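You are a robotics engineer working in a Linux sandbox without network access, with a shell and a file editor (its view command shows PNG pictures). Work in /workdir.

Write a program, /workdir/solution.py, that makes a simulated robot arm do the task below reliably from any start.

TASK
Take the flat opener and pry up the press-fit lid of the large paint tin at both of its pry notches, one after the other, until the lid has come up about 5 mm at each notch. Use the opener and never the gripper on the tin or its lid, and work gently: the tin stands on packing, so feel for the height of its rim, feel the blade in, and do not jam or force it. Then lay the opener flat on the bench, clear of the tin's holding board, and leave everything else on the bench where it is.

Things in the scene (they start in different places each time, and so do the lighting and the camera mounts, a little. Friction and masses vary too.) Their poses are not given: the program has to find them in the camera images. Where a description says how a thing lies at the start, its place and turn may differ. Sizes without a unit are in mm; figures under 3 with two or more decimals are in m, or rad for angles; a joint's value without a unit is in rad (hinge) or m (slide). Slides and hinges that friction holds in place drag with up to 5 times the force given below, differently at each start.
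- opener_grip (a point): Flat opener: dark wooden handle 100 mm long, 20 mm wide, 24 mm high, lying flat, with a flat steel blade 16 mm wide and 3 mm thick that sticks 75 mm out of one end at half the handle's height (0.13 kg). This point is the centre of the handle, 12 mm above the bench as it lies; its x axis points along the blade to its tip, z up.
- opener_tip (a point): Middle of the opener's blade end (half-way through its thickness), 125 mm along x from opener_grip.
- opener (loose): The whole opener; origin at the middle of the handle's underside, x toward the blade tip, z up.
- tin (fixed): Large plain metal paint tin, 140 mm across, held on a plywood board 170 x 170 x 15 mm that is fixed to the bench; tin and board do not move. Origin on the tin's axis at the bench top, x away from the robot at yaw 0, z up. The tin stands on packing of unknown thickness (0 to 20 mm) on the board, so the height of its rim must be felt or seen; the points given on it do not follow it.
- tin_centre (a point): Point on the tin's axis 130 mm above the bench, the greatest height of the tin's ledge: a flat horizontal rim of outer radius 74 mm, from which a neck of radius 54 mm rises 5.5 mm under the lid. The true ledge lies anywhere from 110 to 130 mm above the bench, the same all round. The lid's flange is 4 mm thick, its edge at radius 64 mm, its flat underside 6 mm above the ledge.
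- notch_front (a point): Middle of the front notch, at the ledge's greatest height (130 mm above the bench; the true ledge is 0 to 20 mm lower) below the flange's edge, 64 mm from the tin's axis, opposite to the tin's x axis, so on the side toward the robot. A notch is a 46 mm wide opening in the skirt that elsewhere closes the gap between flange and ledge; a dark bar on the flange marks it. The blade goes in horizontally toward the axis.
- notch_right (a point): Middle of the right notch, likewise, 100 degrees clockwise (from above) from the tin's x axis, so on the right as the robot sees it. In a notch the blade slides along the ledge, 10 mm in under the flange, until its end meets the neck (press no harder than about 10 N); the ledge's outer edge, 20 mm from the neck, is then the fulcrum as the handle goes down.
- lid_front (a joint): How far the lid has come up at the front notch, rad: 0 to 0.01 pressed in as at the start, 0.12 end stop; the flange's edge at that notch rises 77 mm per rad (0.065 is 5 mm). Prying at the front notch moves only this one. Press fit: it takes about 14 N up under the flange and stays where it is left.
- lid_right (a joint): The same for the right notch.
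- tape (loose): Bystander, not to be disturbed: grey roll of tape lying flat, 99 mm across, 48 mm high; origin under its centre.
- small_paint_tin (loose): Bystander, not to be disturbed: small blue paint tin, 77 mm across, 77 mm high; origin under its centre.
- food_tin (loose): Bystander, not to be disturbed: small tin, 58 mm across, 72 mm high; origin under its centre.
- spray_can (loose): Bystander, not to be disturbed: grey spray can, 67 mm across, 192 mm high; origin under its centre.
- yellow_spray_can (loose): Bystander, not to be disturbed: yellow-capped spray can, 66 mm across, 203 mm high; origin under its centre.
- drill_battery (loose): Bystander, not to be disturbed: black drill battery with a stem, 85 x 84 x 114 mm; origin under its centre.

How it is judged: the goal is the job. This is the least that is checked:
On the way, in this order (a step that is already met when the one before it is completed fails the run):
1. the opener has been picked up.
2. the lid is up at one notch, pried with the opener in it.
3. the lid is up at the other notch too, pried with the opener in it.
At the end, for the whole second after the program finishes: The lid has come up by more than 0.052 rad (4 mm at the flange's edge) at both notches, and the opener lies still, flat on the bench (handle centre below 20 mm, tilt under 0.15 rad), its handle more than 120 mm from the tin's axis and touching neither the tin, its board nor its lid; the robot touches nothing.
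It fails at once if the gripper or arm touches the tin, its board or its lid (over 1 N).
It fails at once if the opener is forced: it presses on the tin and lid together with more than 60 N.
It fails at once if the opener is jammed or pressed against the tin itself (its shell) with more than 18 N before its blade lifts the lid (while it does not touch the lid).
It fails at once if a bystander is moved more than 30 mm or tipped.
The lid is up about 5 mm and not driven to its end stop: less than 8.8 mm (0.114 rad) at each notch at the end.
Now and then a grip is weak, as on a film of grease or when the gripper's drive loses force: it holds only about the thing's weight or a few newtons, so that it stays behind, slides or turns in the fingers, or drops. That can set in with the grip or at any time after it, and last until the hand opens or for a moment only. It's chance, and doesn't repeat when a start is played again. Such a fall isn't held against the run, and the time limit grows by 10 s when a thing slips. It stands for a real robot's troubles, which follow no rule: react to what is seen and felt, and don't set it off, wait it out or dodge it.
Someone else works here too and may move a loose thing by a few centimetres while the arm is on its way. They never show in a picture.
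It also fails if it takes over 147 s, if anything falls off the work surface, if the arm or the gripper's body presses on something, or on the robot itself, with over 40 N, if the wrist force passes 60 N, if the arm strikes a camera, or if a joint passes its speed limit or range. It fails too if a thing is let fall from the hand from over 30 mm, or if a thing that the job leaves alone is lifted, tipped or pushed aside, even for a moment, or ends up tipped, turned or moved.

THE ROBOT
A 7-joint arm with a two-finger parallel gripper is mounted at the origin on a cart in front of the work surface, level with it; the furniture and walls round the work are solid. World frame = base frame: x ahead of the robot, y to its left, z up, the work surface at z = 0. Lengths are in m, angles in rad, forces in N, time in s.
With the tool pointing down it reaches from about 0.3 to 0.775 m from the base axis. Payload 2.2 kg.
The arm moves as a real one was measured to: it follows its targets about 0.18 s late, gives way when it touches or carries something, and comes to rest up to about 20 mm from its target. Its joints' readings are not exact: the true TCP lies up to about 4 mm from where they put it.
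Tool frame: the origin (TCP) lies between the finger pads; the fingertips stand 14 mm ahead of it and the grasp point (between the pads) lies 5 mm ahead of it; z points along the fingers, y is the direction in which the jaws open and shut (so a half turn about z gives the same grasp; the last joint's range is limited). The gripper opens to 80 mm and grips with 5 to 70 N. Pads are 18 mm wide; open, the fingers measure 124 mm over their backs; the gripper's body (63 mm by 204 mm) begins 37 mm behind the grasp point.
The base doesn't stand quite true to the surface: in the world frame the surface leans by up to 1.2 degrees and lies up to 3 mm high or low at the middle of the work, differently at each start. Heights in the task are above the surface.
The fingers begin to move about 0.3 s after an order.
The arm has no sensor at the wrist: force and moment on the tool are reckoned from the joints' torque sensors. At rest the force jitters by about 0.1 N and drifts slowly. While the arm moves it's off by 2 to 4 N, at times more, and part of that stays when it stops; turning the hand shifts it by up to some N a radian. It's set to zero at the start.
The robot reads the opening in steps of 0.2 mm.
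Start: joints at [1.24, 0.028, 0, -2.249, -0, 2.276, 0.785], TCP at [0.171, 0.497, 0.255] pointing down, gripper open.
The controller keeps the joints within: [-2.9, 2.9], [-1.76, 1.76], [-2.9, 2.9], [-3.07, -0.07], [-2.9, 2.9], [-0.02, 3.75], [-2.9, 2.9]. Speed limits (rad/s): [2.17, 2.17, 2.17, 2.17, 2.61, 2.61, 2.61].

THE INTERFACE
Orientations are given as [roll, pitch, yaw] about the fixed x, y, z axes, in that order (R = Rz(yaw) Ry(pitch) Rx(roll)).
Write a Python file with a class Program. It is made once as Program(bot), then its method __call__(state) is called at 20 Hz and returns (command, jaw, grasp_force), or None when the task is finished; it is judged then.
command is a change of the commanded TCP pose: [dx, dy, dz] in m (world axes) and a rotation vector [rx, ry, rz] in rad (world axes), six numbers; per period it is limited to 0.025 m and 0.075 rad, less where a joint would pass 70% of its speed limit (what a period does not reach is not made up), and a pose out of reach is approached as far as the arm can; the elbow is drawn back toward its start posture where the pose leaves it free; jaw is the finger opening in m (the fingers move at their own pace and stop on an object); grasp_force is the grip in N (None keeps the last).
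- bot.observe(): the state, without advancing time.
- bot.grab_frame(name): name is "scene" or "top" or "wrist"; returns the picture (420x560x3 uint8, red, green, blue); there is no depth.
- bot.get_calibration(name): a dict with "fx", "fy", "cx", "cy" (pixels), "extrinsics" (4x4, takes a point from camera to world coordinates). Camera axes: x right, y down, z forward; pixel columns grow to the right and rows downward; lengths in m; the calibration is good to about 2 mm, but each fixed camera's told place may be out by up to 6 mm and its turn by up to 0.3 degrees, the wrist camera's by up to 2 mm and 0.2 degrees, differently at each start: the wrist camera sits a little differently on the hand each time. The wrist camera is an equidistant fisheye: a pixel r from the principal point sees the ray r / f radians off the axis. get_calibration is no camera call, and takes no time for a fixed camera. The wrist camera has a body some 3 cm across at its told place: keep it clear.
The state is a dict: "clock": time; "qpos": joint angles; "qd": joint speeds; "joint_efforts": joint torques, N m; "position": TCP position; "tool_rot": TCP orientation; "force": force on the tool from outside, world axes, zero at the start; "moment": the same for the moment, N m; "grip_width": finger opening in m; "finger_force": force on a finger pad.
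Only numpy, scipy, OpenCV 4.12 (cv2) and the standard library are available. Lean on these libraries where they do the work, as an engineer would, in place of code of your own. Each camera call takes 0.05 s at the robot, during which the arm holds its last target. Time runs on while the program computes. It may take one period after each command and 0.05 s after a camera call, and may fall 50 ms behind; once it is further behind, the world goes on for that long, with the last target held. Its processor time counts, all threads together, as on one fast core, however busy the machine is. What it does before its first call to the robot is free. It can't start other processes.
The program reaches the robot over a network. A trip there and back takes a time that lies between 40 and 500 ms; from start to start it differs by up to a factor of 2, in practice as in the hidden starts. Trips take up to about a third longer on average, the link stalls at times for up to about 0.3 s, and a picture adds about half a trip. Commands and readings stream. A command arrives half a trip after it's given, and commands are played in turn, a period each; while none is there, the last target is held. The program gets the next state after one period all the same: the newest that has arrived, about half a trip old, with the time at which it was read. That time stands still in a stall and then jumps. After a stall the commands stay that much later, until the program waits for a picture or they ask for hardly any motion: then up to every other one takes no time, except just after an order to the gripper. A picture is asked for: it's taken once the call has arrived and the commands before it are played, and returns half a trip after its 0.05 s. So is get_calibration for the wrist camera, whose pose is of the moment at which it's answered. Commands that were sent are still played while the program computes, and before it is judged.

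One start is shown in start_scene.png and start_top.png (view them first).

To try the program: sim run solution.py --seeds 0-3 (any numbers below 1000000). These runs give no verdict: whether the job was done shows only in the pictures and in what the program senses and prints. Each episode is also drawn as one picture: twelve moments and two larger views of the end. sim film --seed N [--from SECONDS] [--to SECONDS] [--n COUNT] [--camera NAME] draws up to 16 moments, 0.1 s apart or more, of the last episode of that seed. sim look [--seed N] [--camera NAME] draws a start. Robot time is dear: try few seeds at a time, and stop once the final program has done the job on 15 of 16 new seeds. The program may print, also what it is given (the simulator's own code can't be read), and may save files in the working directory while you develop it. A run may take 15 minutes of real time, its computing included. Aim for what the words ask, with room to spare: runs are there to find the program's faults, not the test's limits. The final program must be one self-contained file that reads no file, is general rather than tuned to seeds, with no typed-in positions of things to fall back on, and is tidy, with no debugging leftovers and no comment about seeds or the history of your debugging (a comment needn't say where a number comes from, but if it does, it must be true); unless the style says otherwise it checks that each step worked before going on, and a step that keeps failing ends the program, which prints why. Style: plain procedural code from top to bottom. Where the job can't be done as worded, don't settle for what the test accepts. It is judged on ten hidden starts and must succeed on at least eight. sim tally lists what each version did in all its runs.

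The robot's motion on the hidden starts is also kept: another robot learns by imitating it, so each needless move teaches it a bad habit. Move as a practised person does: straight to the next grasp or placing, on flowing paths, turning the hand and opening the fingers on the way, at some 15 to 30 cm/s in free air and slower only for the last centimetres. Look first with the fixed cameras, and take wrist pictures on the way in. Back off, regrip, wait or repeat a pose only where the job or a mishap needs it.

View /workdir/start_scene.png

View /workdir/start_top.png

```bash
cd /workdir; ls -la; sim --help; sim run --help; sim look --help; sim film --help; nproc; python3 -c "import sys;print(sys.version)"
```

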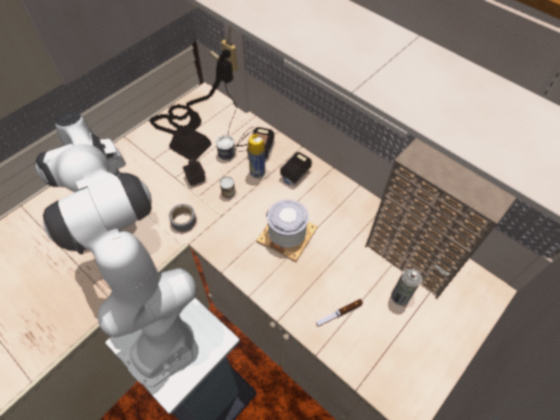

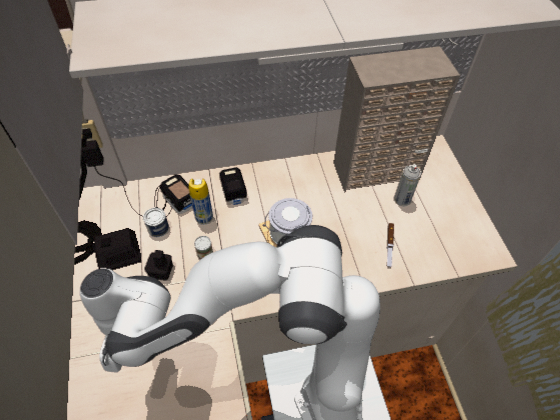

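```text
total 708
drwxr-xr-x  3 agent agent   4096 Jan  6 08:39 .
drwxr-xr-x 23 root  root    4096 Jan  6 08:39 ..
drwxr-xr-x  2 agent agent   4096 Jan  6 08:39 pics
-rw-r--r--  1 agent agent 341645 Jan  1  1970 start_scene.png
-rw-r--r--  1 agent agent 365885 Jan  1  1970 start_top.png
usage: sim [-h] {run,look,film,tally} ...

positional arguments:
  {run,look,film,tally}

options:
  -h, --help            show this help message and exit
usage: sim run [-h] [--seeds SEEDS] [--film] program

positional arguments:
  program

options:
  -h, --help     show this help message and exit
  --seeds SEEDS
  --film
usage: sim look [-h] [--seed SEED] [--camera CAMERA]

options:
  -h, --help       show this help message and exit
  --seed SEED
  --camera CAMERA
usage: sim film [-h] [--seed SEED] [--from START] [--to STOP] [--n N]
                [--camera CAMERA]

options:
  -h, --help       show this help message and exit
  --seed SEED
  --from START
  --to STOP
  --n N
  --camera CAMERA
4
3.13.15 (main, Aug  5 2026, 12:25:43) [GCC 15.3.0]
```

```bash
cd /workdir; mkdir -p d; cat > probe.py <<'E'
import numpy as np, cv2, pickle, time, os
class Program:
    def __init__(s, bot):
        s.bot=bot
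        d={}
        d['st']=bot.observe()
        for c in ('scene','top','wrist'):
            d[c]=bot.grab_frame(c); d[c+'_cal']=bot.get_calibration(c)
            print(c,d[c+'_cal'], bot.observe()['clock'])
        print(d['st'])
        n=len(os.listdir('/workdir/d'))
        pickle.dump(d,open('/workdir/d/p_%d_%d.pkl'%(n,os.getpid()),'wb'))
    def __call__(s,st):
        return None
E
sim run probe.py --seeds 0-7; ls d pics
```

```text
seed 0: ran (3.45 s)
  peaks (forces smoothed over 0.04 s; joint_speed as a share of its limit): {'wrist_N': 0.05, 'joint_speed': 0.0}
  printed:
    scene {'fx': 441.1735938155043, 'fy': 441.1735938155043, 'cx': 283.28990954709985, 'cy': 209.25432704455676, 'extrinsics': array([[ 0.61761218, -0.66325144,  0.42267331, -0.09926183],
           [-0.78592304, -0.50019735,  0.36349358, -0.56487888],
           [-0.02966757, -0.55668676, -0.83019256,  1.42337848],
           [ 0.        ,  0.        ,  0.        ,  1.        ]])} 0.3917
    top {'fx': 471.65419441719615, 'fy': 471.65419441719615, 'cx': 280.7760155698109, 'cy': 204.39692991572912, 'extrinsics': array([[-0.21969023, -0.79227726,  0.56923892, -0.31654571],
           [-0.97554529,  0.18253584, -0.12244203,  0.23479384],
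           [-0.00689847, -0.58221767, -0.81300369,  1.41832257],
           [ 0.        ,  0.        ,  0.        ,  1.        ]])} 1.0167
    wrist {'fx': 325.19226210127806, 'fy': 325.19226210127806, 'cx': 278.62325086769226, 'cy': 210.01236899900067, 'extrinsics': array([[ 9.46021021e-01, -3.02942984e-01, -1.15194512e-01,
             2.06748521e-01],
           [-3.24105003e-01, -8.84707593e-01, -3.35034957e-01,
             5.64476431e-01],
           [-4.16970259e-04,  3.54285230e-01, -9.35137317e-01,
             3.30293291e-01],
           [ 0.00000000e+00,  0.00000000e+00,  0.00000000e+00,
             1.00000000e+00]])} 1.9833
    {'clock': 0.0, 'qpos': array([ 1.23989778e+00,  3.23835407e-02,  1.04243574e-04, -2.24931693e+00,
           -9.15796132e-08,  2.27661141e+00,  7.85404015e-01]), 'qd': array([-0.0023997 , -0.00064007, -0.0020524 ,  0.00041201,  0.00090384,
            0.00345483,  0.00042046]), 'joint_efforts': array([-1.19807839e-01, -3.02072119e+01, -8.41923913e-02,  2.13568697e+01,
            4.72486263e-01,  2.42849292e+00,  2.92641885e-02]), 'position': array([0.1703408 , 0.49602447, 0.25206682]), 'tool_rot': array([-3.14158938,  0.00508906,  1.23999504]), 'force': array([0., 0., 0.]), 'moment': array([-0.00243106, -0.0015725 , -0.00365671]), 'finger_force': 0.0, 'grip_width': 0.08058499999999999}
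seed 1: ran (3.43 s)
  peaks (forces smoothed over 0.04 s; joint_speed as a share of its limit): {'wrist_N': 0.05, 'joint_speed': 0.0}
  printed:
    scene {'fx': 441.1735938155043, 'fy': 441.1735938155043, 'cx': 283.28990954709985, 'cy': 209.25432704455676, 'extrinsics': array([[ 0.63026486, -0.65299835,  0.41995163, -0.0598106 ],
           [-0.77627431, -0.52109799,  0.35476059, -0.52904282],
           [-0.01282212, -0.54959079, -0.83533559,  1.44106692],
           [ 0.        ,  0.        ,  0.        ,  1.        ]])} 0.3833
    top {'fx': 471.65419441719615, 'fy': 471.65419441719615, 'cx': 280.7760155698109, 'cy': 204.39692991572912, 'extrinsics': array([[-0.25601812, -0.80091879,  0.54127979, -0.29381631],
           [-0.96663345,  0.21711015, -0.13595202,  0.2414258 ],
           [-0.00863081, -0.55802533, -0.82977903,  1.42291896],
           [ 0.        ,  0.        ,  0.        ,  1.        ]])} 1.0167
    wrist {'fx': 325.19226210127806, 'fy': 325.19226210127806, 'cx': 278.62325086769226, 'cy': 210.01236899900067, 'extrinsics': array([[ 9.46021189e-01, -3.02943020e-01, -1.15193042e-01,
             2.06748582e-01],
           [-3.24104514e-01, -8.84709243e-01, -3.35031073e-01,
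             5.64477275e-01],
           [-4.17024141e-04,  3.54281078e-01, -9.35138890e-01,
             3.30294647e-01],
           [ 0.00000000e+00,  0.00000000e+00,  0.00000000e+00,
             1.00000000e+00]])} 1.9667
    {'clock': 0.0, 'qpos': array([ 1.23990046e+00,  3.23850831e-02,  1.00605557e-04, -2.24931702e+00,
            5.31365343e-07,  2.27661901e+00,  7.85398753e-01]), 'qd': array([-0.00206362, -0.00043567,  0.00223673,  0.00115474,  0.00098989,
            0.00227813,  0.00129381]), 'joint_efforts': array([-4.70807375e-01, -2.98263548e+01, -4.22026474e-01,  2.15348130e+01,
            4.86572329e-01,  2.46012697e+00,  2.88386587e-02]), 'position': array([0.17034169, 0.49602566, 0.25206663]), 'tool_rot': array([-3.141589  ,  0.00508309,  1.23999894]), 'force': array([0., 0., 0.]), 'moment': array([ 0.00360847, -0.00825602,  0.00244263]), 'finger_force': 0.0, 'grip_width': 0.08058499999999999}
seed 2: ran (2.98 s)
  peaks (forces smoothed over 0.04 s; joint_speed as a share of its limit): {'wrist_N': 0.04, 'joint_speed': 0.0}
  printed:
    scene {'fx': 441.1735938155043, 'fy': 441.1735938155043, 'cx': 283.28990954709985, 'cy': 209.25432704455676, 'extrinsics': array([[ 0.63497299, -0.64089942,  0.43134353, -0.10945983],
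           [-0.77249141, -0.52086232,  0.36326226, -0.56914272],
           [-0.00814398, -0.56387089, -0.8258228 ,  1.42436597],
           [ 0.        ,  0.        ,  0.        ,  1.        ]])} 0.3333
    top {'fx': 471.65419441719615, 'fy': 471.65419441719615, 'cx': 280.7760155698109, 'cy': 204.39692991572912, 'extrinsics': array([[-0.24264656, -0.78812916,  0.5656634 , -0.33604441],
           [-0.96955664,  0.21679072, -0.1138495 ,  0.21241541],
           [-0.03290246, -0.57606789, -0.81673938,  1.43618162],
           [ 0.        ,  0.        ,  0.        ,  1.        ]])} 0.8
    wrist {'fx': 325.19226210127806, 'fy': 325.19226210127806, 'cx': 278.62325086769226, 'cy': 210.01236899900067, 'extrinsics': array([[ 9.46021022e-01, -3.02942664e-01, -1.15195346e-01,
             2.06748381e-01],
           [-3.24105001e-01, -8.84706540e-01, -3.35037738e-01,
             5.64477030e-01],
           [-4.16851290e-04,  3.54288131e-01, -9.35136218e-01,
             3.30290890e-01],
           [ 0.00000000e+00,  0.00000000e+00,  0.00000000e+00,
             1.00000000e+00]])} 1.5333
    {'clock': 0.0, 'qpos': array([ 1.23990367e+00,  3.23870170e-02,  1.02200653e-04, -2.24931652e+00,
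           -2.13129732e-06,  2.27661710e+00,  7.85400609e-01]), 'qd': array([ 0.00144432,  0.00052873,  0.00130703, -0.00157774,  0.00121211,
            0.00069531,  0.00027943]), 'joint_efforts': array([-3.44584745e-02, -3.02915970e+01, -5.80440100e-03,  2.13159637e+01,
            4.71143339e-01,  2.42184840e+00,  2.48528309e-02]), 'position': array([0.17033944, 0.49602605, 0.25206566]), 'tool_rot': array([-3.14159098,  0.00508644,  1.24000361]), 'force': array([0., 0., 0.]), 'moment': array([ 0.00090878,  0.00474117, -0.00258222]), 'finger_force': 0.0, 'grip_width': 0.08058499999999999}
seed 3: ran (4.41 s)
  peaks (forces smoothed over 0.04 s; joint_speed as a share of its limit): {'wrist_N': 0.06, 'joint_speed': 0.0}
  printed:
    scene {'fx': 441.1735938155043, 'fy': 441.1735938155043, 'cx': 283.28990954709985, 'cy': 209.25432704455676, 'extrinsics': array([[ 0.66302178, -0.60423937,  0.44192409, -0.123263  ],
           [-0.74817585, -0.55473259,  0.36401188, -0.54585889],
           [ 0.02519938, -0.57198474, -0.81987709,  1.42025187],
           [ 0.        ,  0.        ,  0.        ,  1.        ]])} 0.575
    top {'fx': 471.65419441719615, 'fy': 471.65419441719615, 'cx': 280.7760155698109, 'cy': 204.39692991572912, 'extrinsics': array([[-0.2250511 , -0.78672593,  0.57481676, -0.34398163],
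           [-0.97424955,  0.19003898, -0.12133838,  0.22373374],
           [-0.01377754, -0.58732231, -0.80923587,  1.41271564],
           [ 0.        ,  0.        ,  0.        ,  1.        ]])} 1.425
    wrist {'fx': 325.19226210127806, 'fy': 325.19226210127806, 'cx': 278.62325086769226, 'cy': 210.01236899900067, 'extrinsics': array([[ 9.46021090e-01, -3.02942548e-01, -1.15195095e-01,
             2.06748564e-01],
           [-3.24104804e-01, -8.84706834e-01, -3.35037155e-01,
             5.64477096e-01],
           [-4.16878703e-04,  3.54287498e-01, -9.35136458e-01,
             3.30292395e-01],
           [ 0.00000000e+00,  0.00000000e+00,  0.00000000e+00,
             1.00000000e+00]])} 2.8583
    {'clock': 0.0, 'qpos': array([ 1.23990158e+00,  3.23876874e-02,  9.96700401e-05, -2.24931513e+00,
            3.99269317e-06,  2.27661417e+00,  7.85401567e-01]), 'qd': array([ 2.18939471e-04,  9.11077301e-04, -4.98402419e-04, -1.22382380e-03,
            8.17995481e-05, -1.03594814e-03,  2.82934076e-05]), 'joint_efforts': array([ 4.98969936e-01, -3.02342261e+01,  5.10489162e-01,  2.13345504e+01,
            4.66316283e-01,  2.42681980e+00,  2.98117234e-02]), 'position': array([0.17034112, 0.49602536, 0.25206566]), 'tool_rot': array([-3.14158642,  0.00508865,  1.23999406]), 'force': array([0., 0., 0.]), 'moment': array([-0.0024016 , -0.00333865, -0.00510538]), 'finger_force': 0.0, 'grip_width': 0.08058499999999999}
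seed 4: ran (4.18 s)
  peaks (forces smoothed over 0.04 s; joint_speed as a share of its limit): {'wrist_N': 0.04, 'joint_speed': 0.0}
  printed:
    scene {'fx': 441.1735938155043, 'fy': 441.1735938155043, 'cx': 283.28990954709985, 'cy': 209.25432704455676, 'extrinsics': array([[ 0.62880774, -0.65883096,  0.41296803, -0.07124481],
           [-0.77755596, -0.53091147,  0.33695658, -0.52167104],
           [-0.00274797, -0.53298666, -0.84611918,  1.46406338],
           [ 0.        ,  0.        ,  0.        ,  1.        ]])} 0.5917
    top {'fx': 471.65419441719615, 'fy': 471.65419441719615, 'cx': 280.7760155698109, 'cy': 204.39692991572912, 'extrinsics': array([[-0.25617882, -0.78848161,  0.55916827, -0.29849347],
           [-0.96658302,  0.21462239, -0.14019445,  0.24306018],
           [-0.00946928, -0.57639741, -0.81711466,  1.41779487],
           [ 0.        ,  0.        ,  0.        ,  1.        ]])} 1.3417
    wrist {'fx': 325.19226210127806, 'fy': 325.19226210127806, 'cx': 278.62325086769226, 'cy': 210.01236899900067, 'extrinsics': array([[ 9.46021107e-01, -3.02943245e-01, -1.15193120e-01,
             2.06748811e-01],
           [-3.24104753e-01, -8.84709147e-01, -3.35031094e-01,
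             5.64477090e-01],
           [-4.16999708e-04,  3.54281124e-01, -9.35138873e-01,
             3.30294657e-01],
           [ 0.00000000e+00,  0.00000000e+00,  0.00000000e+00,
             1.00000000e+00]])} 2.55
    {'clock': 0.0, 'qpos': array([ 1.23990109e+00,  3.23857405e-02,  1.01566502e-04, -2.24931229e+00,
            1.26558617e-06,  2.27661741e+00,  7.85395738e-01]), 'qd': array([-0.00072155, -0.00106006, -0.00102803,  0.00088654,  0.00095517,
            0.00020526,  0.00035849]), 'joint_efforts': array([-3.13341049e-01, -2.98192538e+01, -2.75422414e-01,  2.15394851e+01,
            4.80681119e-01,  2.46530201e+00,  2.33107783e-02]), 'position': array([0.17034131, 0.49602735, 0.25206819]), 'tool_rot': array([-3.1415884 ,  0.00508062,  1.24000307]), 'force': array([0., 0., 0.]), 'moment': array([ 0.00948282, -0.00681096,  0.01018347]), 'finger_force': 0.0, 'grip_width': 0.08058499999999999}
seed 5: ran (3.73 s)
  peaks (forces smoothed over 0.04 s; joint_speed as a share of its limit): {'wrist_N': 0.03, 'joint_speed': 0.0}
  printed:
    scene {'fx': 441.1735938155043, 'fy': 441.1735938155043, 'cx': 283.28990954709985, 'cy': 209.25432704455676, 'extrinsics': array([[ 0.61359457, -0.65360455,  0.4430607 , -0.09233123],
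           [-0.78933036, -0.4924837 ,  0.36662977, -0.54579722],
           [-0.02143071, -0.5746833 , -0.81809524,  1.41797999],
           [ 0.        ,  0.        ,  0.        ,  1.        ]])} 0.5333
    top {'fx': 471.65419441719615, 'fy': 471.65419441719615, 'cx': 280.7760155698109, 'cy': 204.39692991572912, 'extrinsics': array([[-0.23774447, -0.78563909,  0.57118192, -0.34011472],
           [-0.97098277,  0.20789743, -0.11819953,  0.21358122],
           [-0.02588508, -0.58270909, -0.81226848,  1.43796629],
           [ 0.        ,  0.        ,  0.        ,  1.        ]])} 1.175
    wrist {'fx': 325.19226210127806, 'fy': 325.19226210127806, 'cx': 278.62325086769226, 'cy': 210.01236899900067, 'extrinsics': array([[ 9.46021076e-01, -3.02942389e-01, -1.15195626e-01,
             2.06748129e-01],
           [-3.24104843e-01, -8.84706238e-01, -3.35038689e-01,
             5.64476987e-01],
           [-4.16868096e-04,  3.54289121e-01, -9.35135843e-01,
             3.30291178e-01],
           [ 0.00000000e+00,  0.00000000e+00,  0.00000000e+00,
             1.00000000e+00]])} 2.2417
    {'clock': 0.0, 'qpos': array([ 1.23990173e+00,  3.23841744e-02,  1.00788971e-04, -2.24932078e+00,
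            1.48204732e-06,  2.27660928e+00,  7.85394960e-01]), 'qd': array([-0.00120157, -0.00314354,  0.00065957, -0.00042681,  0.00100317,
           -0.00277337, -0.00135298]), 'joint_efforts': array([ -0.16915752, -30.33609258,  -0.13544671,  21.28991612,
             0.46911302,   2.41783475,   0.03117035]), 'position': array([0.17033977, 0.49602271, 0.25206464]), 'tool_rot': array([-3.14158826,  0.00509567,  1.24000357]), 'force': array([0., 0., 0.]), 'moment': array([-0.00080141,  0.00214511,  0.00343864]), 'finger_force': 0.0, 'grip_width': 0.08058499999999999}
seed 6: ran (3.26 s)
  peaks (forces smoothed over 0.04 s; joint_speed as a share of its limit): {'wrist_N': 0.06, 'joint_speed': 0.0}
  printed:
    scene {'fx': 441.1735938155043, 'fy': 441.1735938155043, 'cx': 283.28990954709985, 'cy': 209.25432704455676, 'extrinsics': array([[ 0.6170612 , -0.66770381,  0.41642177, -0.06125223],
           [-0.78659464, -0.50826594,  0.35062031, -0.52619615],
           [-0.02245752, -0.54390932, -0.83884343,  1.46222574],
           [ 0.        ,  0.        ,  0.        ,  1.        ]])} 0.375
    top {'fx': 471.65419441719615, 'fy': 471.65419441719615, 'cx': 280.7760155698109, 'cy': 204.39692991572912, 'extrinsics': array([[-0.19147518, -0.81510204,  0.54675947, -0.3122845 ],
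           [-0.98140135,  0.15120288, -0.11827546,  0.21452045],
           [ 0.01373496, -0.55923729, -0.82889384,  1.45202982],
           [ 0.        ,  0.        ,  0.        ,  1.        ]])} 0.8833
    wrist {'fx': 325.19226210127806, 'fy': 325.19226210127806, 'cx': 278.62325086769226, 'cy': 210.01236899900067, 'extrinsics': array([[ 9.46021062e-01, -3.02943066e-01, -1.15193962e-01,
             2.06748547e-01],
           [-3.24104885e-01, -8.84708092e-01, -3.35033752e-01,
             5.64476551e-01],
           [-4.16878691e-04,  3.54283912e-01, -9.35137817e-01,
             3.30294166e-01],
           [ 0.00000000e+00,  0.00000000e+00,  0.00000000e+00,
             1.00000000e+00]])} 1.8083
    {'clock': 0.0, 'qpos': array([ 1.23989766e+00,  3.23810894e-02,  1.00734877e-04, -2.24931738e+00,
           -3.04261378e-06,  2.27661835e+00,  7.85399536e-01]), 'qd': array([ 1.00305153e-04, -1.52739801e-03, -7.17777598e-04, -2.28531864e-05,
            3.32049825e-04,  3.37382320e-05,  2.66559763e-04]), 'joint_efforts': array([-4.40160037e-01, -2.99402989e+01, -3.98799036e-01,  2.14785346e+01,
            4.77151576e-01,  2.45214289e+00,  2.60921131e-02]), 'position': array([0.17034336, 0.49602513, 0.25206851]), 'tool_rot': array([-3.14159171,  0.00508012,  1.2399978 ]), 'force': array([0., 0., 0.]), 'moment': array([0.00417191, 0.0015182 , 0.00193496]), 'finger_force': 0.0, 'grip_width': 0.08058499999999999}
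seed 7: ran (3.34 s)
  peaks (forces smoothed over 0.04 s; joint_speed as a share of its limit): {'wrist_N': 0.04, 'joint_speed': 0.0}
  printed:
    scene {'fx': 441.1735938155043, 'fy': 441.1735938155043, 'cx': 283.28990954709985, 'cy': 209.25432704455676, 'extrinsics': array([[ 0.60369177, -0.65317141,  0.45708134, -0.12696135],
           [-0.79703329, -0.48216308,  0.36367115, -0.56533718],
           [-0.01715185, -0.58385432, -0.81167724,  1.40924127],
           [ 0.        ,  0.        ,  0.        ,  1.        ]])} 0.3833
    top {'fx': 471.65419441719615, 'fy': 471.65419441719615, 'cx': 280.7760155698109, 'cy': 204.39692991572912, 'extrinsics': array([[-0.27637151, -0.7726705 ,  0.57148849, -0.32909236],
           [-0.96054362,  0.24139919, -0.13813901,  0.22601131],
           [-0.03122091, -0.58711731, -0.80889958,  1.40143752],
           [ 0.        ,  0.        ,  0.        ,  1.        ]])} 0.9417
    wrist {'fx': 325.19226210127806, 'fy': 325.19226210127806, 'cx': 278.62325086769226, 'cy': 210.01236899900067, 'extrinsics': array([[ 9.46021025e-01, -3.02942189e-01, -1.15196572e-01,
             2.06748474e-01],
           [-3.24104992e-01, -8.84705433e-01, -3.35040669e-01,
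             5.64475484e-01],
           [-4.17079257e-04,  3.54291301e-01, -9.35135017e-01,
             3.30291159e-01],
           [ 0.00000000e+00,  0.00000000e+00,  0.00000000e+00,
             1.00000000e+00]])} 1.8917
    {'clock': 0.0, 'qpos': array([ 1.23989855e+00,  3.23877894e-02,  1.00340672e-04, -2.24932103e+00,
            1.14514893e-06,  2.27660808e+00,  7.85399455e-01]), 'qd': array([ 7.62619539e-05, -1.90222767e-04,  1.93442395e-03, -1.87160390e-03,
            6.85421904e-04,  7.97505167e-04, -6.84099248e-04]), 'joint_efforts': array([ 1.18211161e-01, -3.03841830e+01,  1.31214513e-01,  2.12764314e+01,
            4.65651641e-01,  2.40954742e+00,  2.97115106e-02]), 'position': array([0.17034139, 0.49602147, 0.25206253]), 'tool_rot': array([-3.14158855,  0.00510074,  1.23999567]), 'force': array([0., 0., 0.]), 'moment': array([-0.00509254,  0.0034104 ,  0.00923898]), 'finger_force': 0.0, 'grip_width': 0.08058499999999999}
8 run
d:
p_0_867.pkl
p_1_868.pkl
p_2_865.pkl
p_3_870.pkl
p_4_914.pkl
p_5_911.pkl
p_6_917.pkl
p_7_908.pkl

pics:
```

```bash
cd /workdir; cat > v.py <<'E'
import pickle,glob,cv2,numpy as np
fs=sorted(glob.glob('d/p_*'))
D=[pickle.load(open(f,'rb')) for f in fs]
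def ortho(im,c,z,x0=0.15,x1=0.95,y0=-0.65,y1=0.55,res=0.002):
    xs=np.arange(x1,x0,-res); ys=np.arange(y1,y0,-res)
    X,Y=np.meshgrid(xs,ys,indexing='ij')
    P=np.stack([X,Y,np.full_like(X,z)],-1)
    E=c['extrinsics']; p=(P-E[:3,3])@E[:3,:3]
    return cv2.remap(im,(c['fx']*p[...,0]/p[...,2]+c['cx']).astype('f4'),(c['fy']*p[...,1]/p[...,2]+c['cy']).astype('f4'),cv2.INTER_CUBIC)
if __name__=='__main__':
  for cam in('scene','top'):
    o=[ortho(d[cam],d[cam+'_cal'],0.012) for d in D]
    cv2.imwrite(cam+'_o.png',np.vstack([np.hstack(o[i:i+2]) for i in range(0,8,2)])[...,::-1])
  cv2.imwrite('w.png',np.hstack([D[0]['wrist'],D[1]['wrist']])[...,::-1])
E
python3 v.py
```

View /workdir/scene_o.png

View /workdir/top_o.png

View /workdir/w.png

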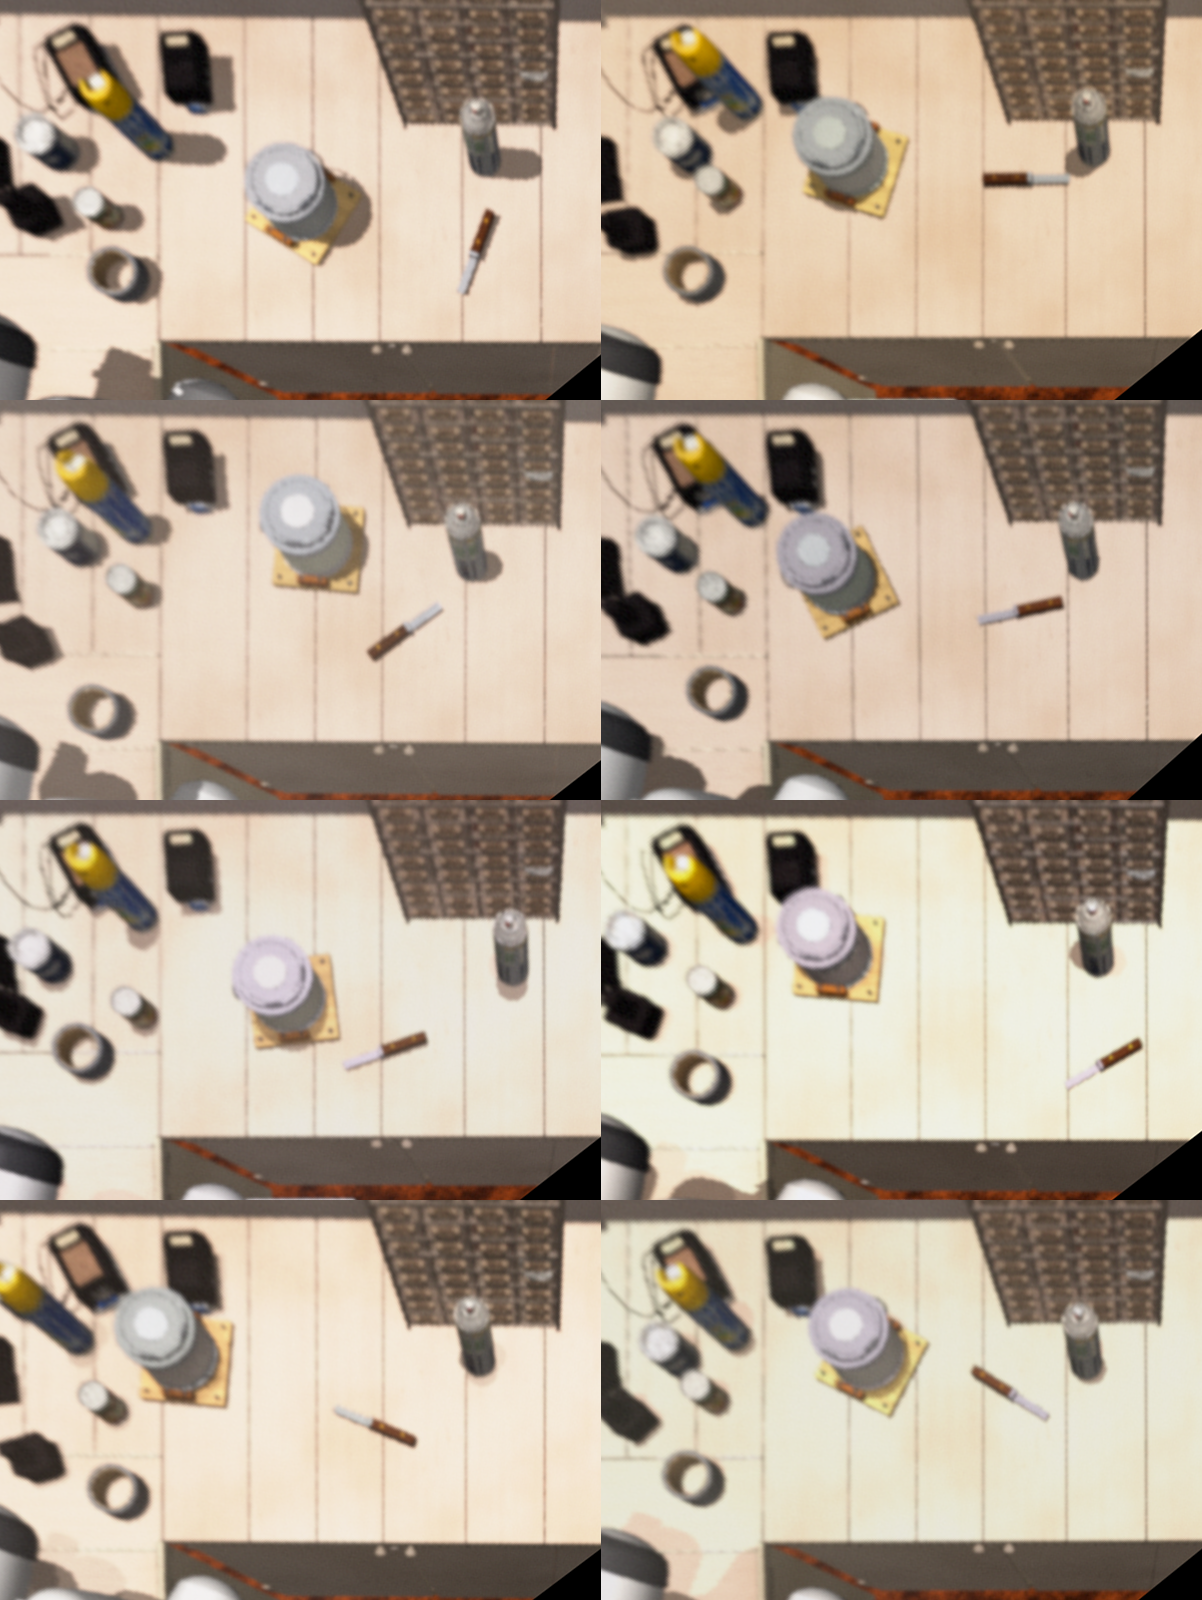

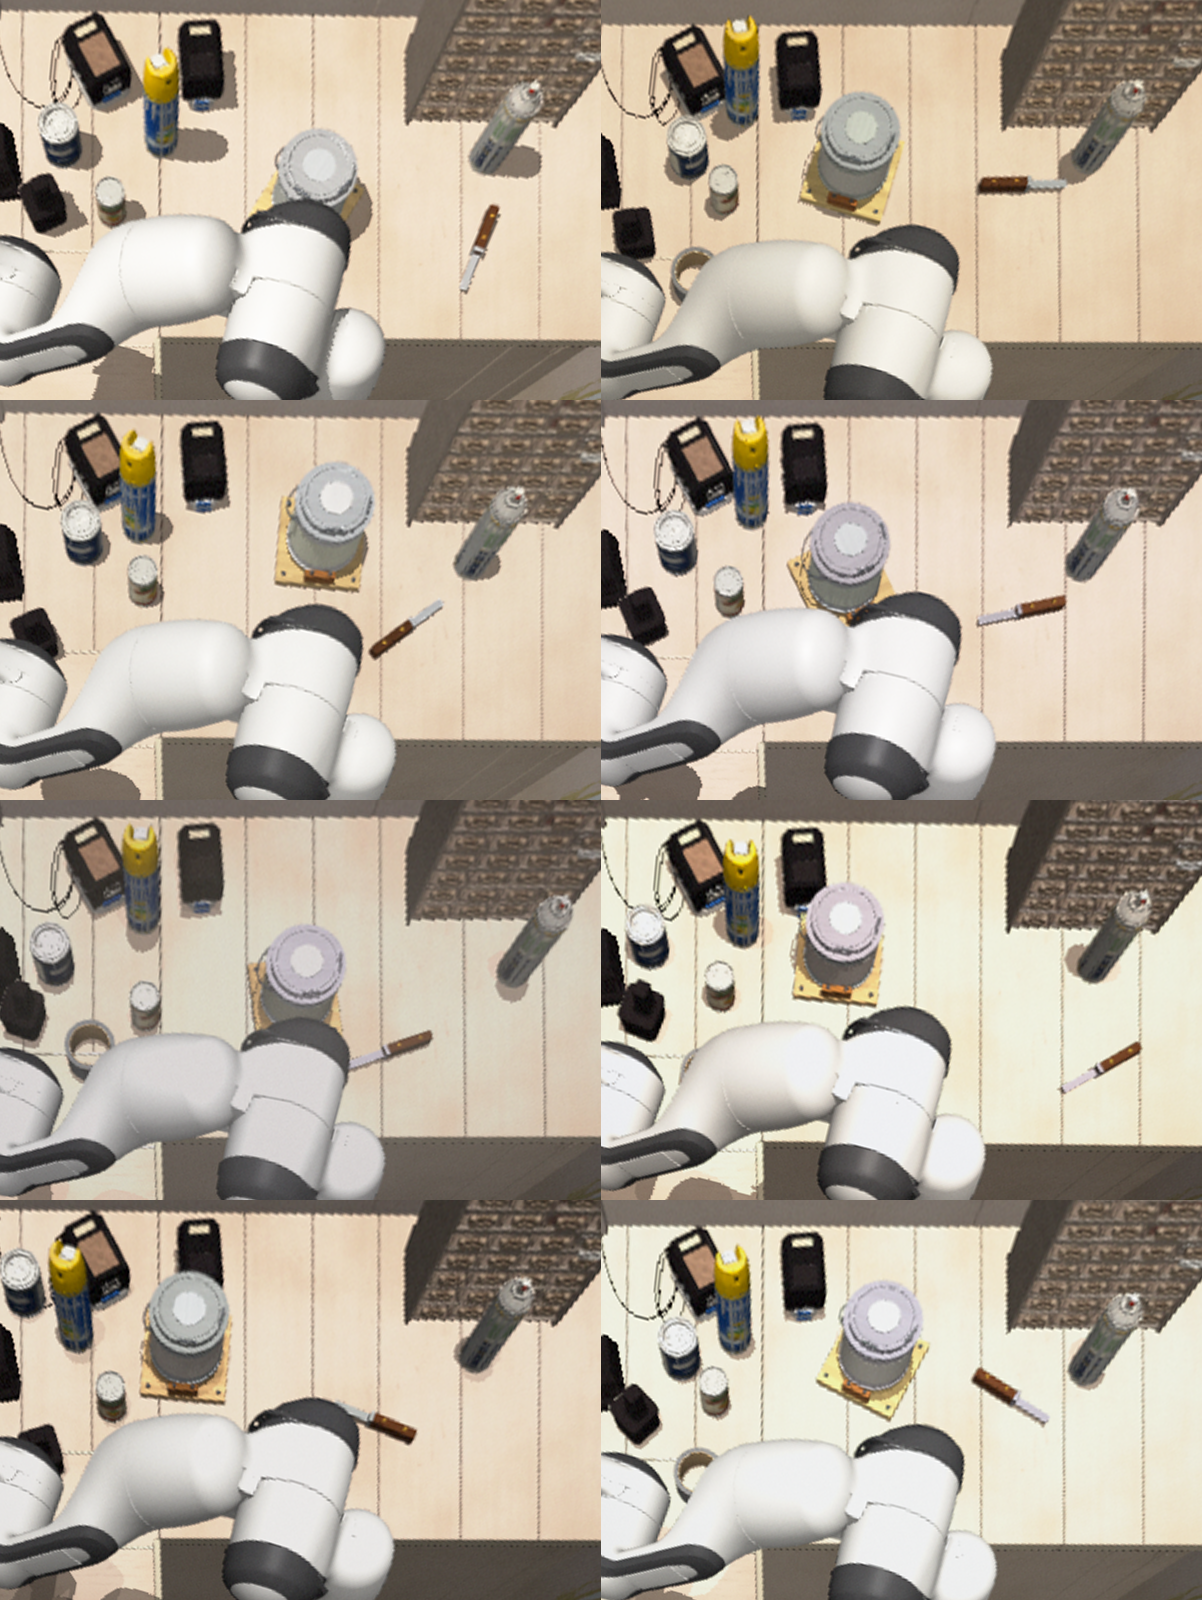

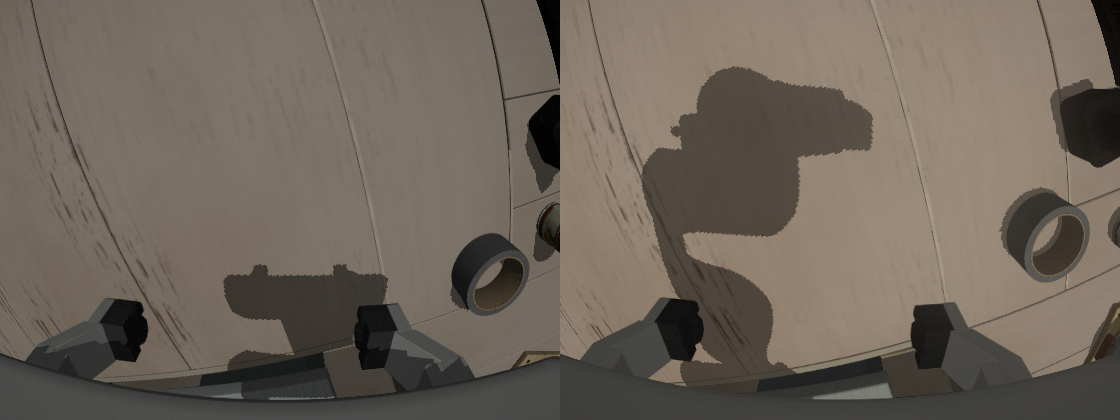

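```bash
cd /workdir; cat > v2.py <<'E'
from v import *
T=[(0.54,-0.08),(0.61,0.04),(0.65,-0.09),(0.59,0.06),(0.55,-0.04),(0.62,0.07),(0.63,0.18),(0.62,0.01)]
rows=[]
for cam in ('scene','top'):
  o=[ortho(d[cam],d[cam+'_cal'],0.015,t[0]-.14,t[0]+.2,t[1]-.15,t[1]+.19,0.001)[:338,:338] for d,t in zip(D,T)]
  rows+=[np.hstack(o[:4]),np.hstack(o[4:])]
cv2.imwrite('z.png',np.vstack(rows)[...,::-1])
E
python3 v2.py
```

View /workdir/z.png

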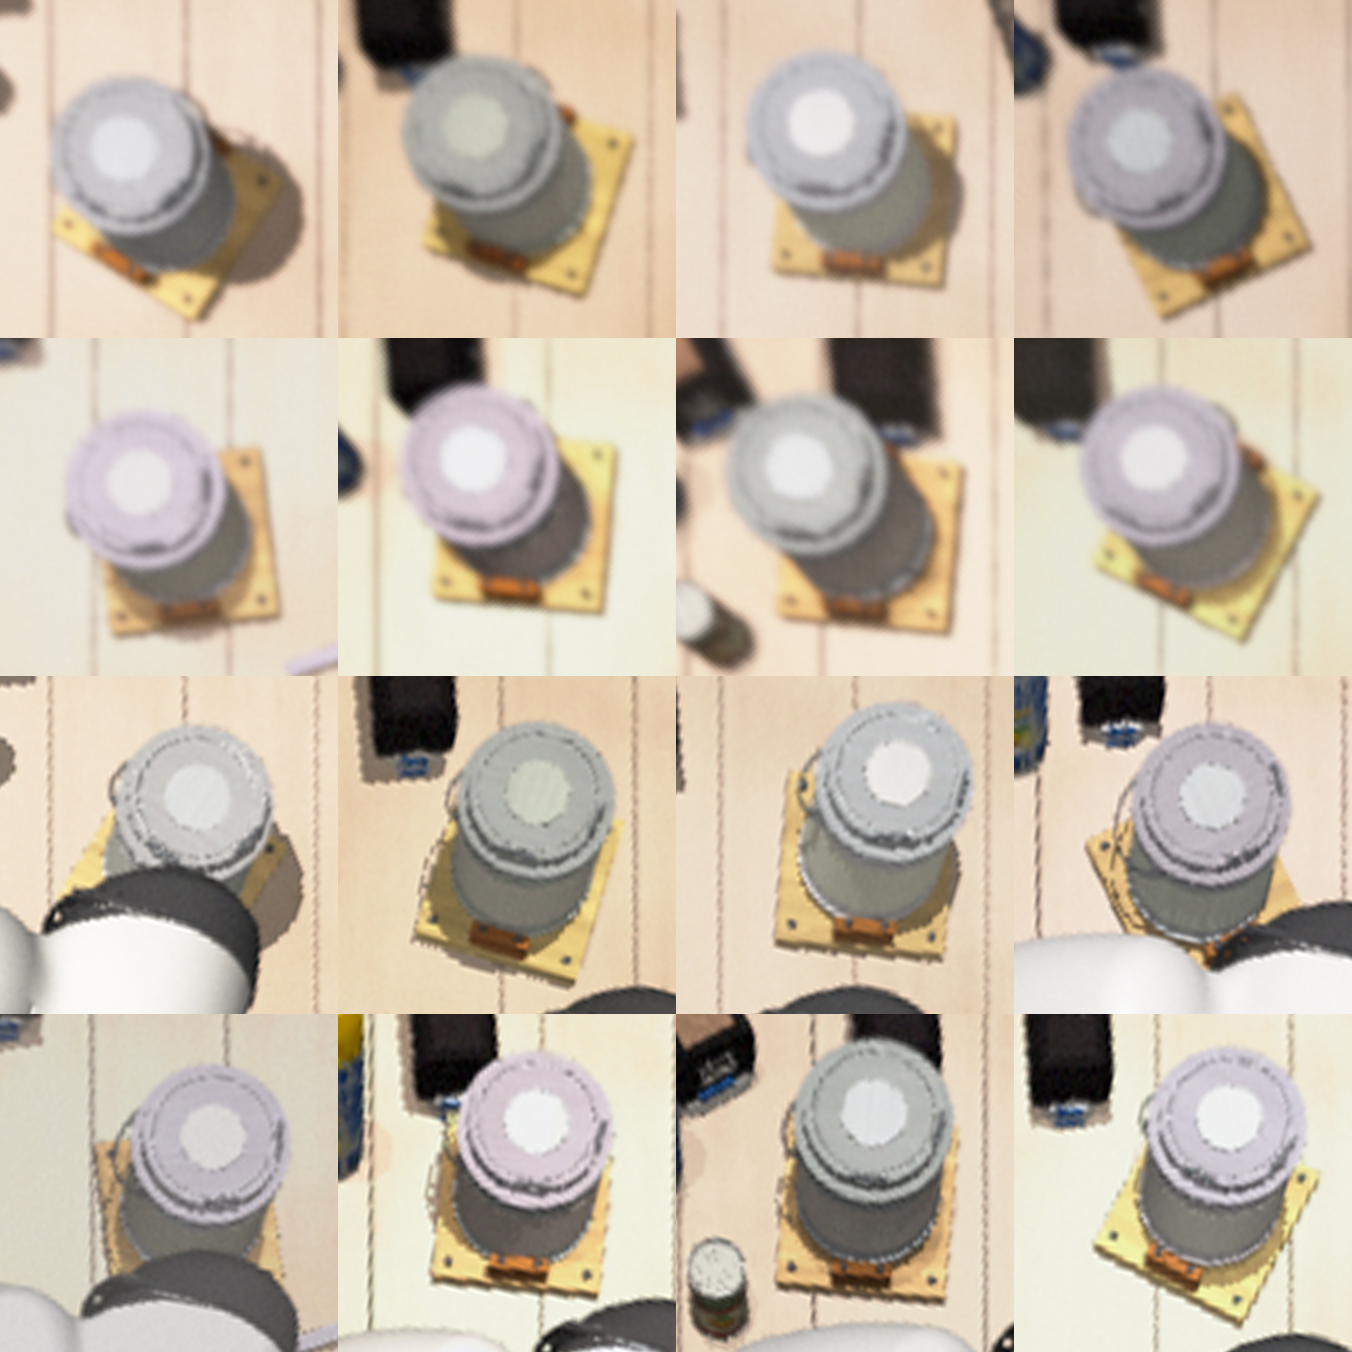

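```bash
cd /workdir; cat > vis1.py <<'E'
import cv2
import numpy as np
from scipy.optimize import least_squares
from scipy.spatial.transform import Rotation as Rot

LEDGE_R, FLANGE_R, NECK_R, DISC_R = 0.074, 0.064, 0.054, 0.029
BENCH = (0.28, 0.80, -0.66, 0.40)      # part of the bench that is searched: x from, to, y from, to


def project(cam, pts):
    """Pixels of world points."""
    p = (pts - cam["extrinsics"][:3, 3]) @ cam["extrinsics"][:3, :3]
    if cam.get("fisheye"):
        r = np.hypot(p[..., 0], p[..., 1]) + 1e-9
        k = np.arctan2(r, p[..., 2]) / r
    else:
        k = 1 / p[..., 2]
    return np.stack([cam["cx"] + cam["fx"] * k * p[..., 0], cam["cy"] + cam["fy"] * k * p[..., 1]], -1)


def sample(img, uv):
    uv = uv.astype(np.float32)
    return cv2.remap(img, uv[..., 0], uv[..., 1], cv2.INTER_LINEAR, borderMode=cv2.BORDER_REPLICATE)


def plan_view(cam, box, z, res):
    """The picture redrawn on the level plane at height z (rows along x, columns along y), and each cell's place."""
    x, y = np.meshgrid(np.arange(box[0], box[1], res), np.arange(box[2], box[3], res), indexing="ij")
    grid = np.stack([x, y, np.full_like(x, z)], -1)
    return sample(cam["log"], project(cam, grid)), grid


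def with_picture(cal, rgb):
    return dict(cal, log=np.log(rgb.astype(np.float32) + 8))


def unit(a):
    return np.stack([np.cos(a), np.sin(a), 0 * a], -1)


def find_tin(cam):
    res = 0.003
    img, grid = plan_view(cam, BENCH, 0.124, res)
    img = cv2.GaussianBlur(img, (0, 0), 0.8)
    gx, gy = cv2.Sobel(img, -1, 0, 1) / 8, cv2.Sobel(img, -1, 1, 0) / 8
    norm = (gx * gx + gy * gy).sum(-1) + 0.015 ** 2
    c2, s2 = (gx * gx - gy * gy).sum(-1) / norm, (2 * gx * gy).sum(-1) / norm
    u, v = np.mgrid[-28:29, -28:29] * res
    r, a = np.hypot(u, v), np.arctan2(v, u)
    ring = sum(w / w.sum() for w in (np.exp(-((r - q) / res) ** 2) for q in (LEDGE_R, DISC_R))) / 2
    score = cv2.filter2D(c2, -1, ring * np.cos(2 * a)) + cv2.filter2D(s2, -1, ring * np.sin(2 * a))
    top = grid[np.unravel_index(score.argmax(), score.shape)]
    # The board is a yellow square: its outline gives the yaw and, with the rim, the height.
    yellow = cam["log"] @ np.float32([0.5, 0.5, -1])
    eye = cam["extrinsics"][:3, 3]
    t = np.linspace(-0.08, 0.08, 21)
    side = np.concatenate([np.outer(t, unit(k + np.pi / 2)) for k in np.arange(4) * np.pi / 2])
    out = np.repeat(unit(np.arange(4) * np.pi / 2), len(t), 0)
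    best = (-np.inf,)
    yaws = np.arange(-0.78, 0.78, 0.015)
    turn = Rot.from_euler("z", yaws[:, None]).as_matrix()
    inner, outer = (np.einsum("kij,nj->kni", turn, side + d * out) for d in (0.081, 0.090))
    for h in np.arange(0.108, 0.142, 0.004):
        c = eye + (top - eye) * (h - eye[2]) / (top[2] - eye[2])
        base = np.array([c[0], c[1], 0.012])
        step = np.clip(sample(yellow, project(cam, base + inner)) - sample(yellow, project(cam, base + outer)), 0, 0.3).mean(1)
        best = max(best, (step.max(), yaws[step.argmax()], h, c[0], c[1]))
    s=score.copy(); i,j=np.unravel_index(score.argmax(), score.shape); s[max(i-8,0):i+8,max(j-8,0):j+8]=0
    return best, score.max(), s.max()


def find_opener(cam, box, res, tin):
    img, grid = plan_view(cam, box, 0.018, res)
    img -= np.median(img[::3, ::3].reshape(-1, 3), 0)
    dark = np.clip(-img.mean(-1) / 0.6, 0, 1)
    brown = dark * np.clip((img[..., 0] - img[..., 2]) / 0.2, 0, 1)
    steel = np.clip((img[..., 2] - img[..., 1]/2 - img[..., 0]/2) / 0.12, 0, 1)
    free = np.hypot(*(grid[..., :2] - tin[:2]).transpose(2, 0, 1)) > 0.11
    brown *= free
    n, lab, stats, _ = cv2.connectedComponentsWithStats(cv2.morphologyEx((brown > 0.4).astype(np.uint8), cv2.MORPH_CLOSE, np.ones((3, 3))))
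    found = []
    for k in np.flatnonzero((stats[:, 4] * res ** 2 > 0.0008) & (stats[:, 4] * res ** 2 < 0.006)):
        pts = grid[lab == k]
        mid = pts.mean(0)
        axis = np.linalg.svd(pts - mid, full_matrices=False)[2][0]
        for d in (axis, -axis):
            def mean(f, x0, x1, ys):
                p = mid + np.linspace(x0, x1, 15)[:, None, None] * d + np.array(ys)[:, None] * np.cross([0, 0, 1], d)
                return sample(f, (p[..., 1::-1] - [box[2], box[0]]) / res).mean()
            handle = mean(brown, -0.045, 0.045, [-0.005, 0, 0.005]) - mean(brown, -0.045, 0.045, [-0.026, 0.026])-mean(brown, 0.065, 0.12, [0])
            blade = mean(steel, 0.06, 0.115, [-0.004, 0, 0.004]) - mean(steel, 0.06, 0.115, [-0.022, 0.022])
            found.append((handle + blade, handle, blade, mid[0], mid[1], np.arctan2(d[1], d[0])))
    return sorted(found)[::-1]
E
cat > t1.py <<'E'
from v import *
from vis1 import *
import time
np.set_printoptions(precision=3,suppress=True,linewidth=150)
for d in D:
  for c in ('scene','top'):
    t=time.time();cam=with_picture(d[c+'_cal'],d[c]); b,s,s2=find_tin(cam); o=find_opener(cam,BENCH,0.003,np.array(b[3:]))
    print(c,np.array(b),round(s,2),round(s2,2),np.array(o[0]),[round(float(x[0]),2) for x in o[1:3]],round(time.time()-t,3))
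E
python3 t1.py
```

```text
scene [ 0.153 -0.585  0.12   0.537 -0.058] 0.72 0.53 [ 1.719  0.9    0.819  0.484 -0.418  2.817] [0.86, 0.57] 0.029
top [ 0.079 -0.57   0.12   0.547 -0.064] 0.68 0.39 [ 1.807  0.921  0.886  0.494 -0.421  2.78 ] [0.86, 0.3] 0.018
scene [ 0.18  -0.315  0.128  0.623  0.04 ] 0.73 0.48 [ 1.697  0.913  0.784  0.588 -0.257 -1.559] [0.91, 0.46] 0.018
top [ 0.188 -0.285  0.136  0.608  0.05 ] 0.67 0.49 [ 1.883  0.995  0.888  0.577 -0.251 -1.523] [0.98, 0.91] 0.022
scene [ 0.132 -0.09   0.128  0.659 -0.088] 0.78 0.5 [ 1.703  0.909  0.794  0.461 -0.225 -0.93 ] [0.91, 0.55] 0.018
top [ 0.176 -0.09   0.132  0.661 -0.091] 0.72 0.4 [ 1.858  0.991  0.867  0.468 -0.228 -0.906] [1.06, 0.44] 0.019
scene [0.18  0.465 0.128 0.584 0.067] 0.74 0.56 [ 1.839  0.93   0.909  0.535 -0.329  1.786] [0.92, 0.65] 0.019
top [0.103 0.45  0.132 0.586 0.067] 0.69 0.5 [ 1.801  0.942  0.859  0.534 -0.331  1.814] [0.95, 0.36] 0.019
scene [ 0.149  0.12   0.136  0.547 -0.034] 0.67 0.49 [ 1.822  0.924  0.899  0.459 -0.259  1.896] [0.89, 0.47] 0.018
top [ 0.09   0.135  0.132  0.551 -0.04 ] 0.71 0.38 [ 1.885  0.899  0.986  0.461 -0.268  1.925] [0.88, 0.43] 0.018
scene [ 0.188 -0.09   0.12   0.639  0.074] 0.73 0.55 [ 1.563  0.924  0.639  0.441 -0.491  2.1  ] [0.97, 0.5] 0.019
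top [ 0.211 -0.105  0.124  0.631  0.075] 0.7 0.43 [ 1.499  0.928  0.57   0.434 -0.487  2.117] [0.94, 0.57] 0.02
scene [ 0.151 -0.105  0.132  0.629  0.175] 0.77 0.59 [ 1.684  0.97   0.714  0.482 -0.236  1.162] [0.98, 0.65] 0.019
top [ 0.19  -0.075  0.14   0.637  0.178] 0.78 0.39 [ 1.507  0.932  0.575  0.49  -0.233  1.191] [0.95, 0.41] 0.02
scene [ 0.172 -0.48   0.14   0.632  0.009] 0.75 0.51 [ 1.529  0.899  0.63   0.585 -0.231 -2.145] [0.91, 0.4] 0.018
top [ 0.204 -0.465  0.14   0.625  0.009] 0.69 0.48 [ 1.717  0.96   0.757  0.575 -0.233 -2.143] [0.94, 0.58] 0.02
```

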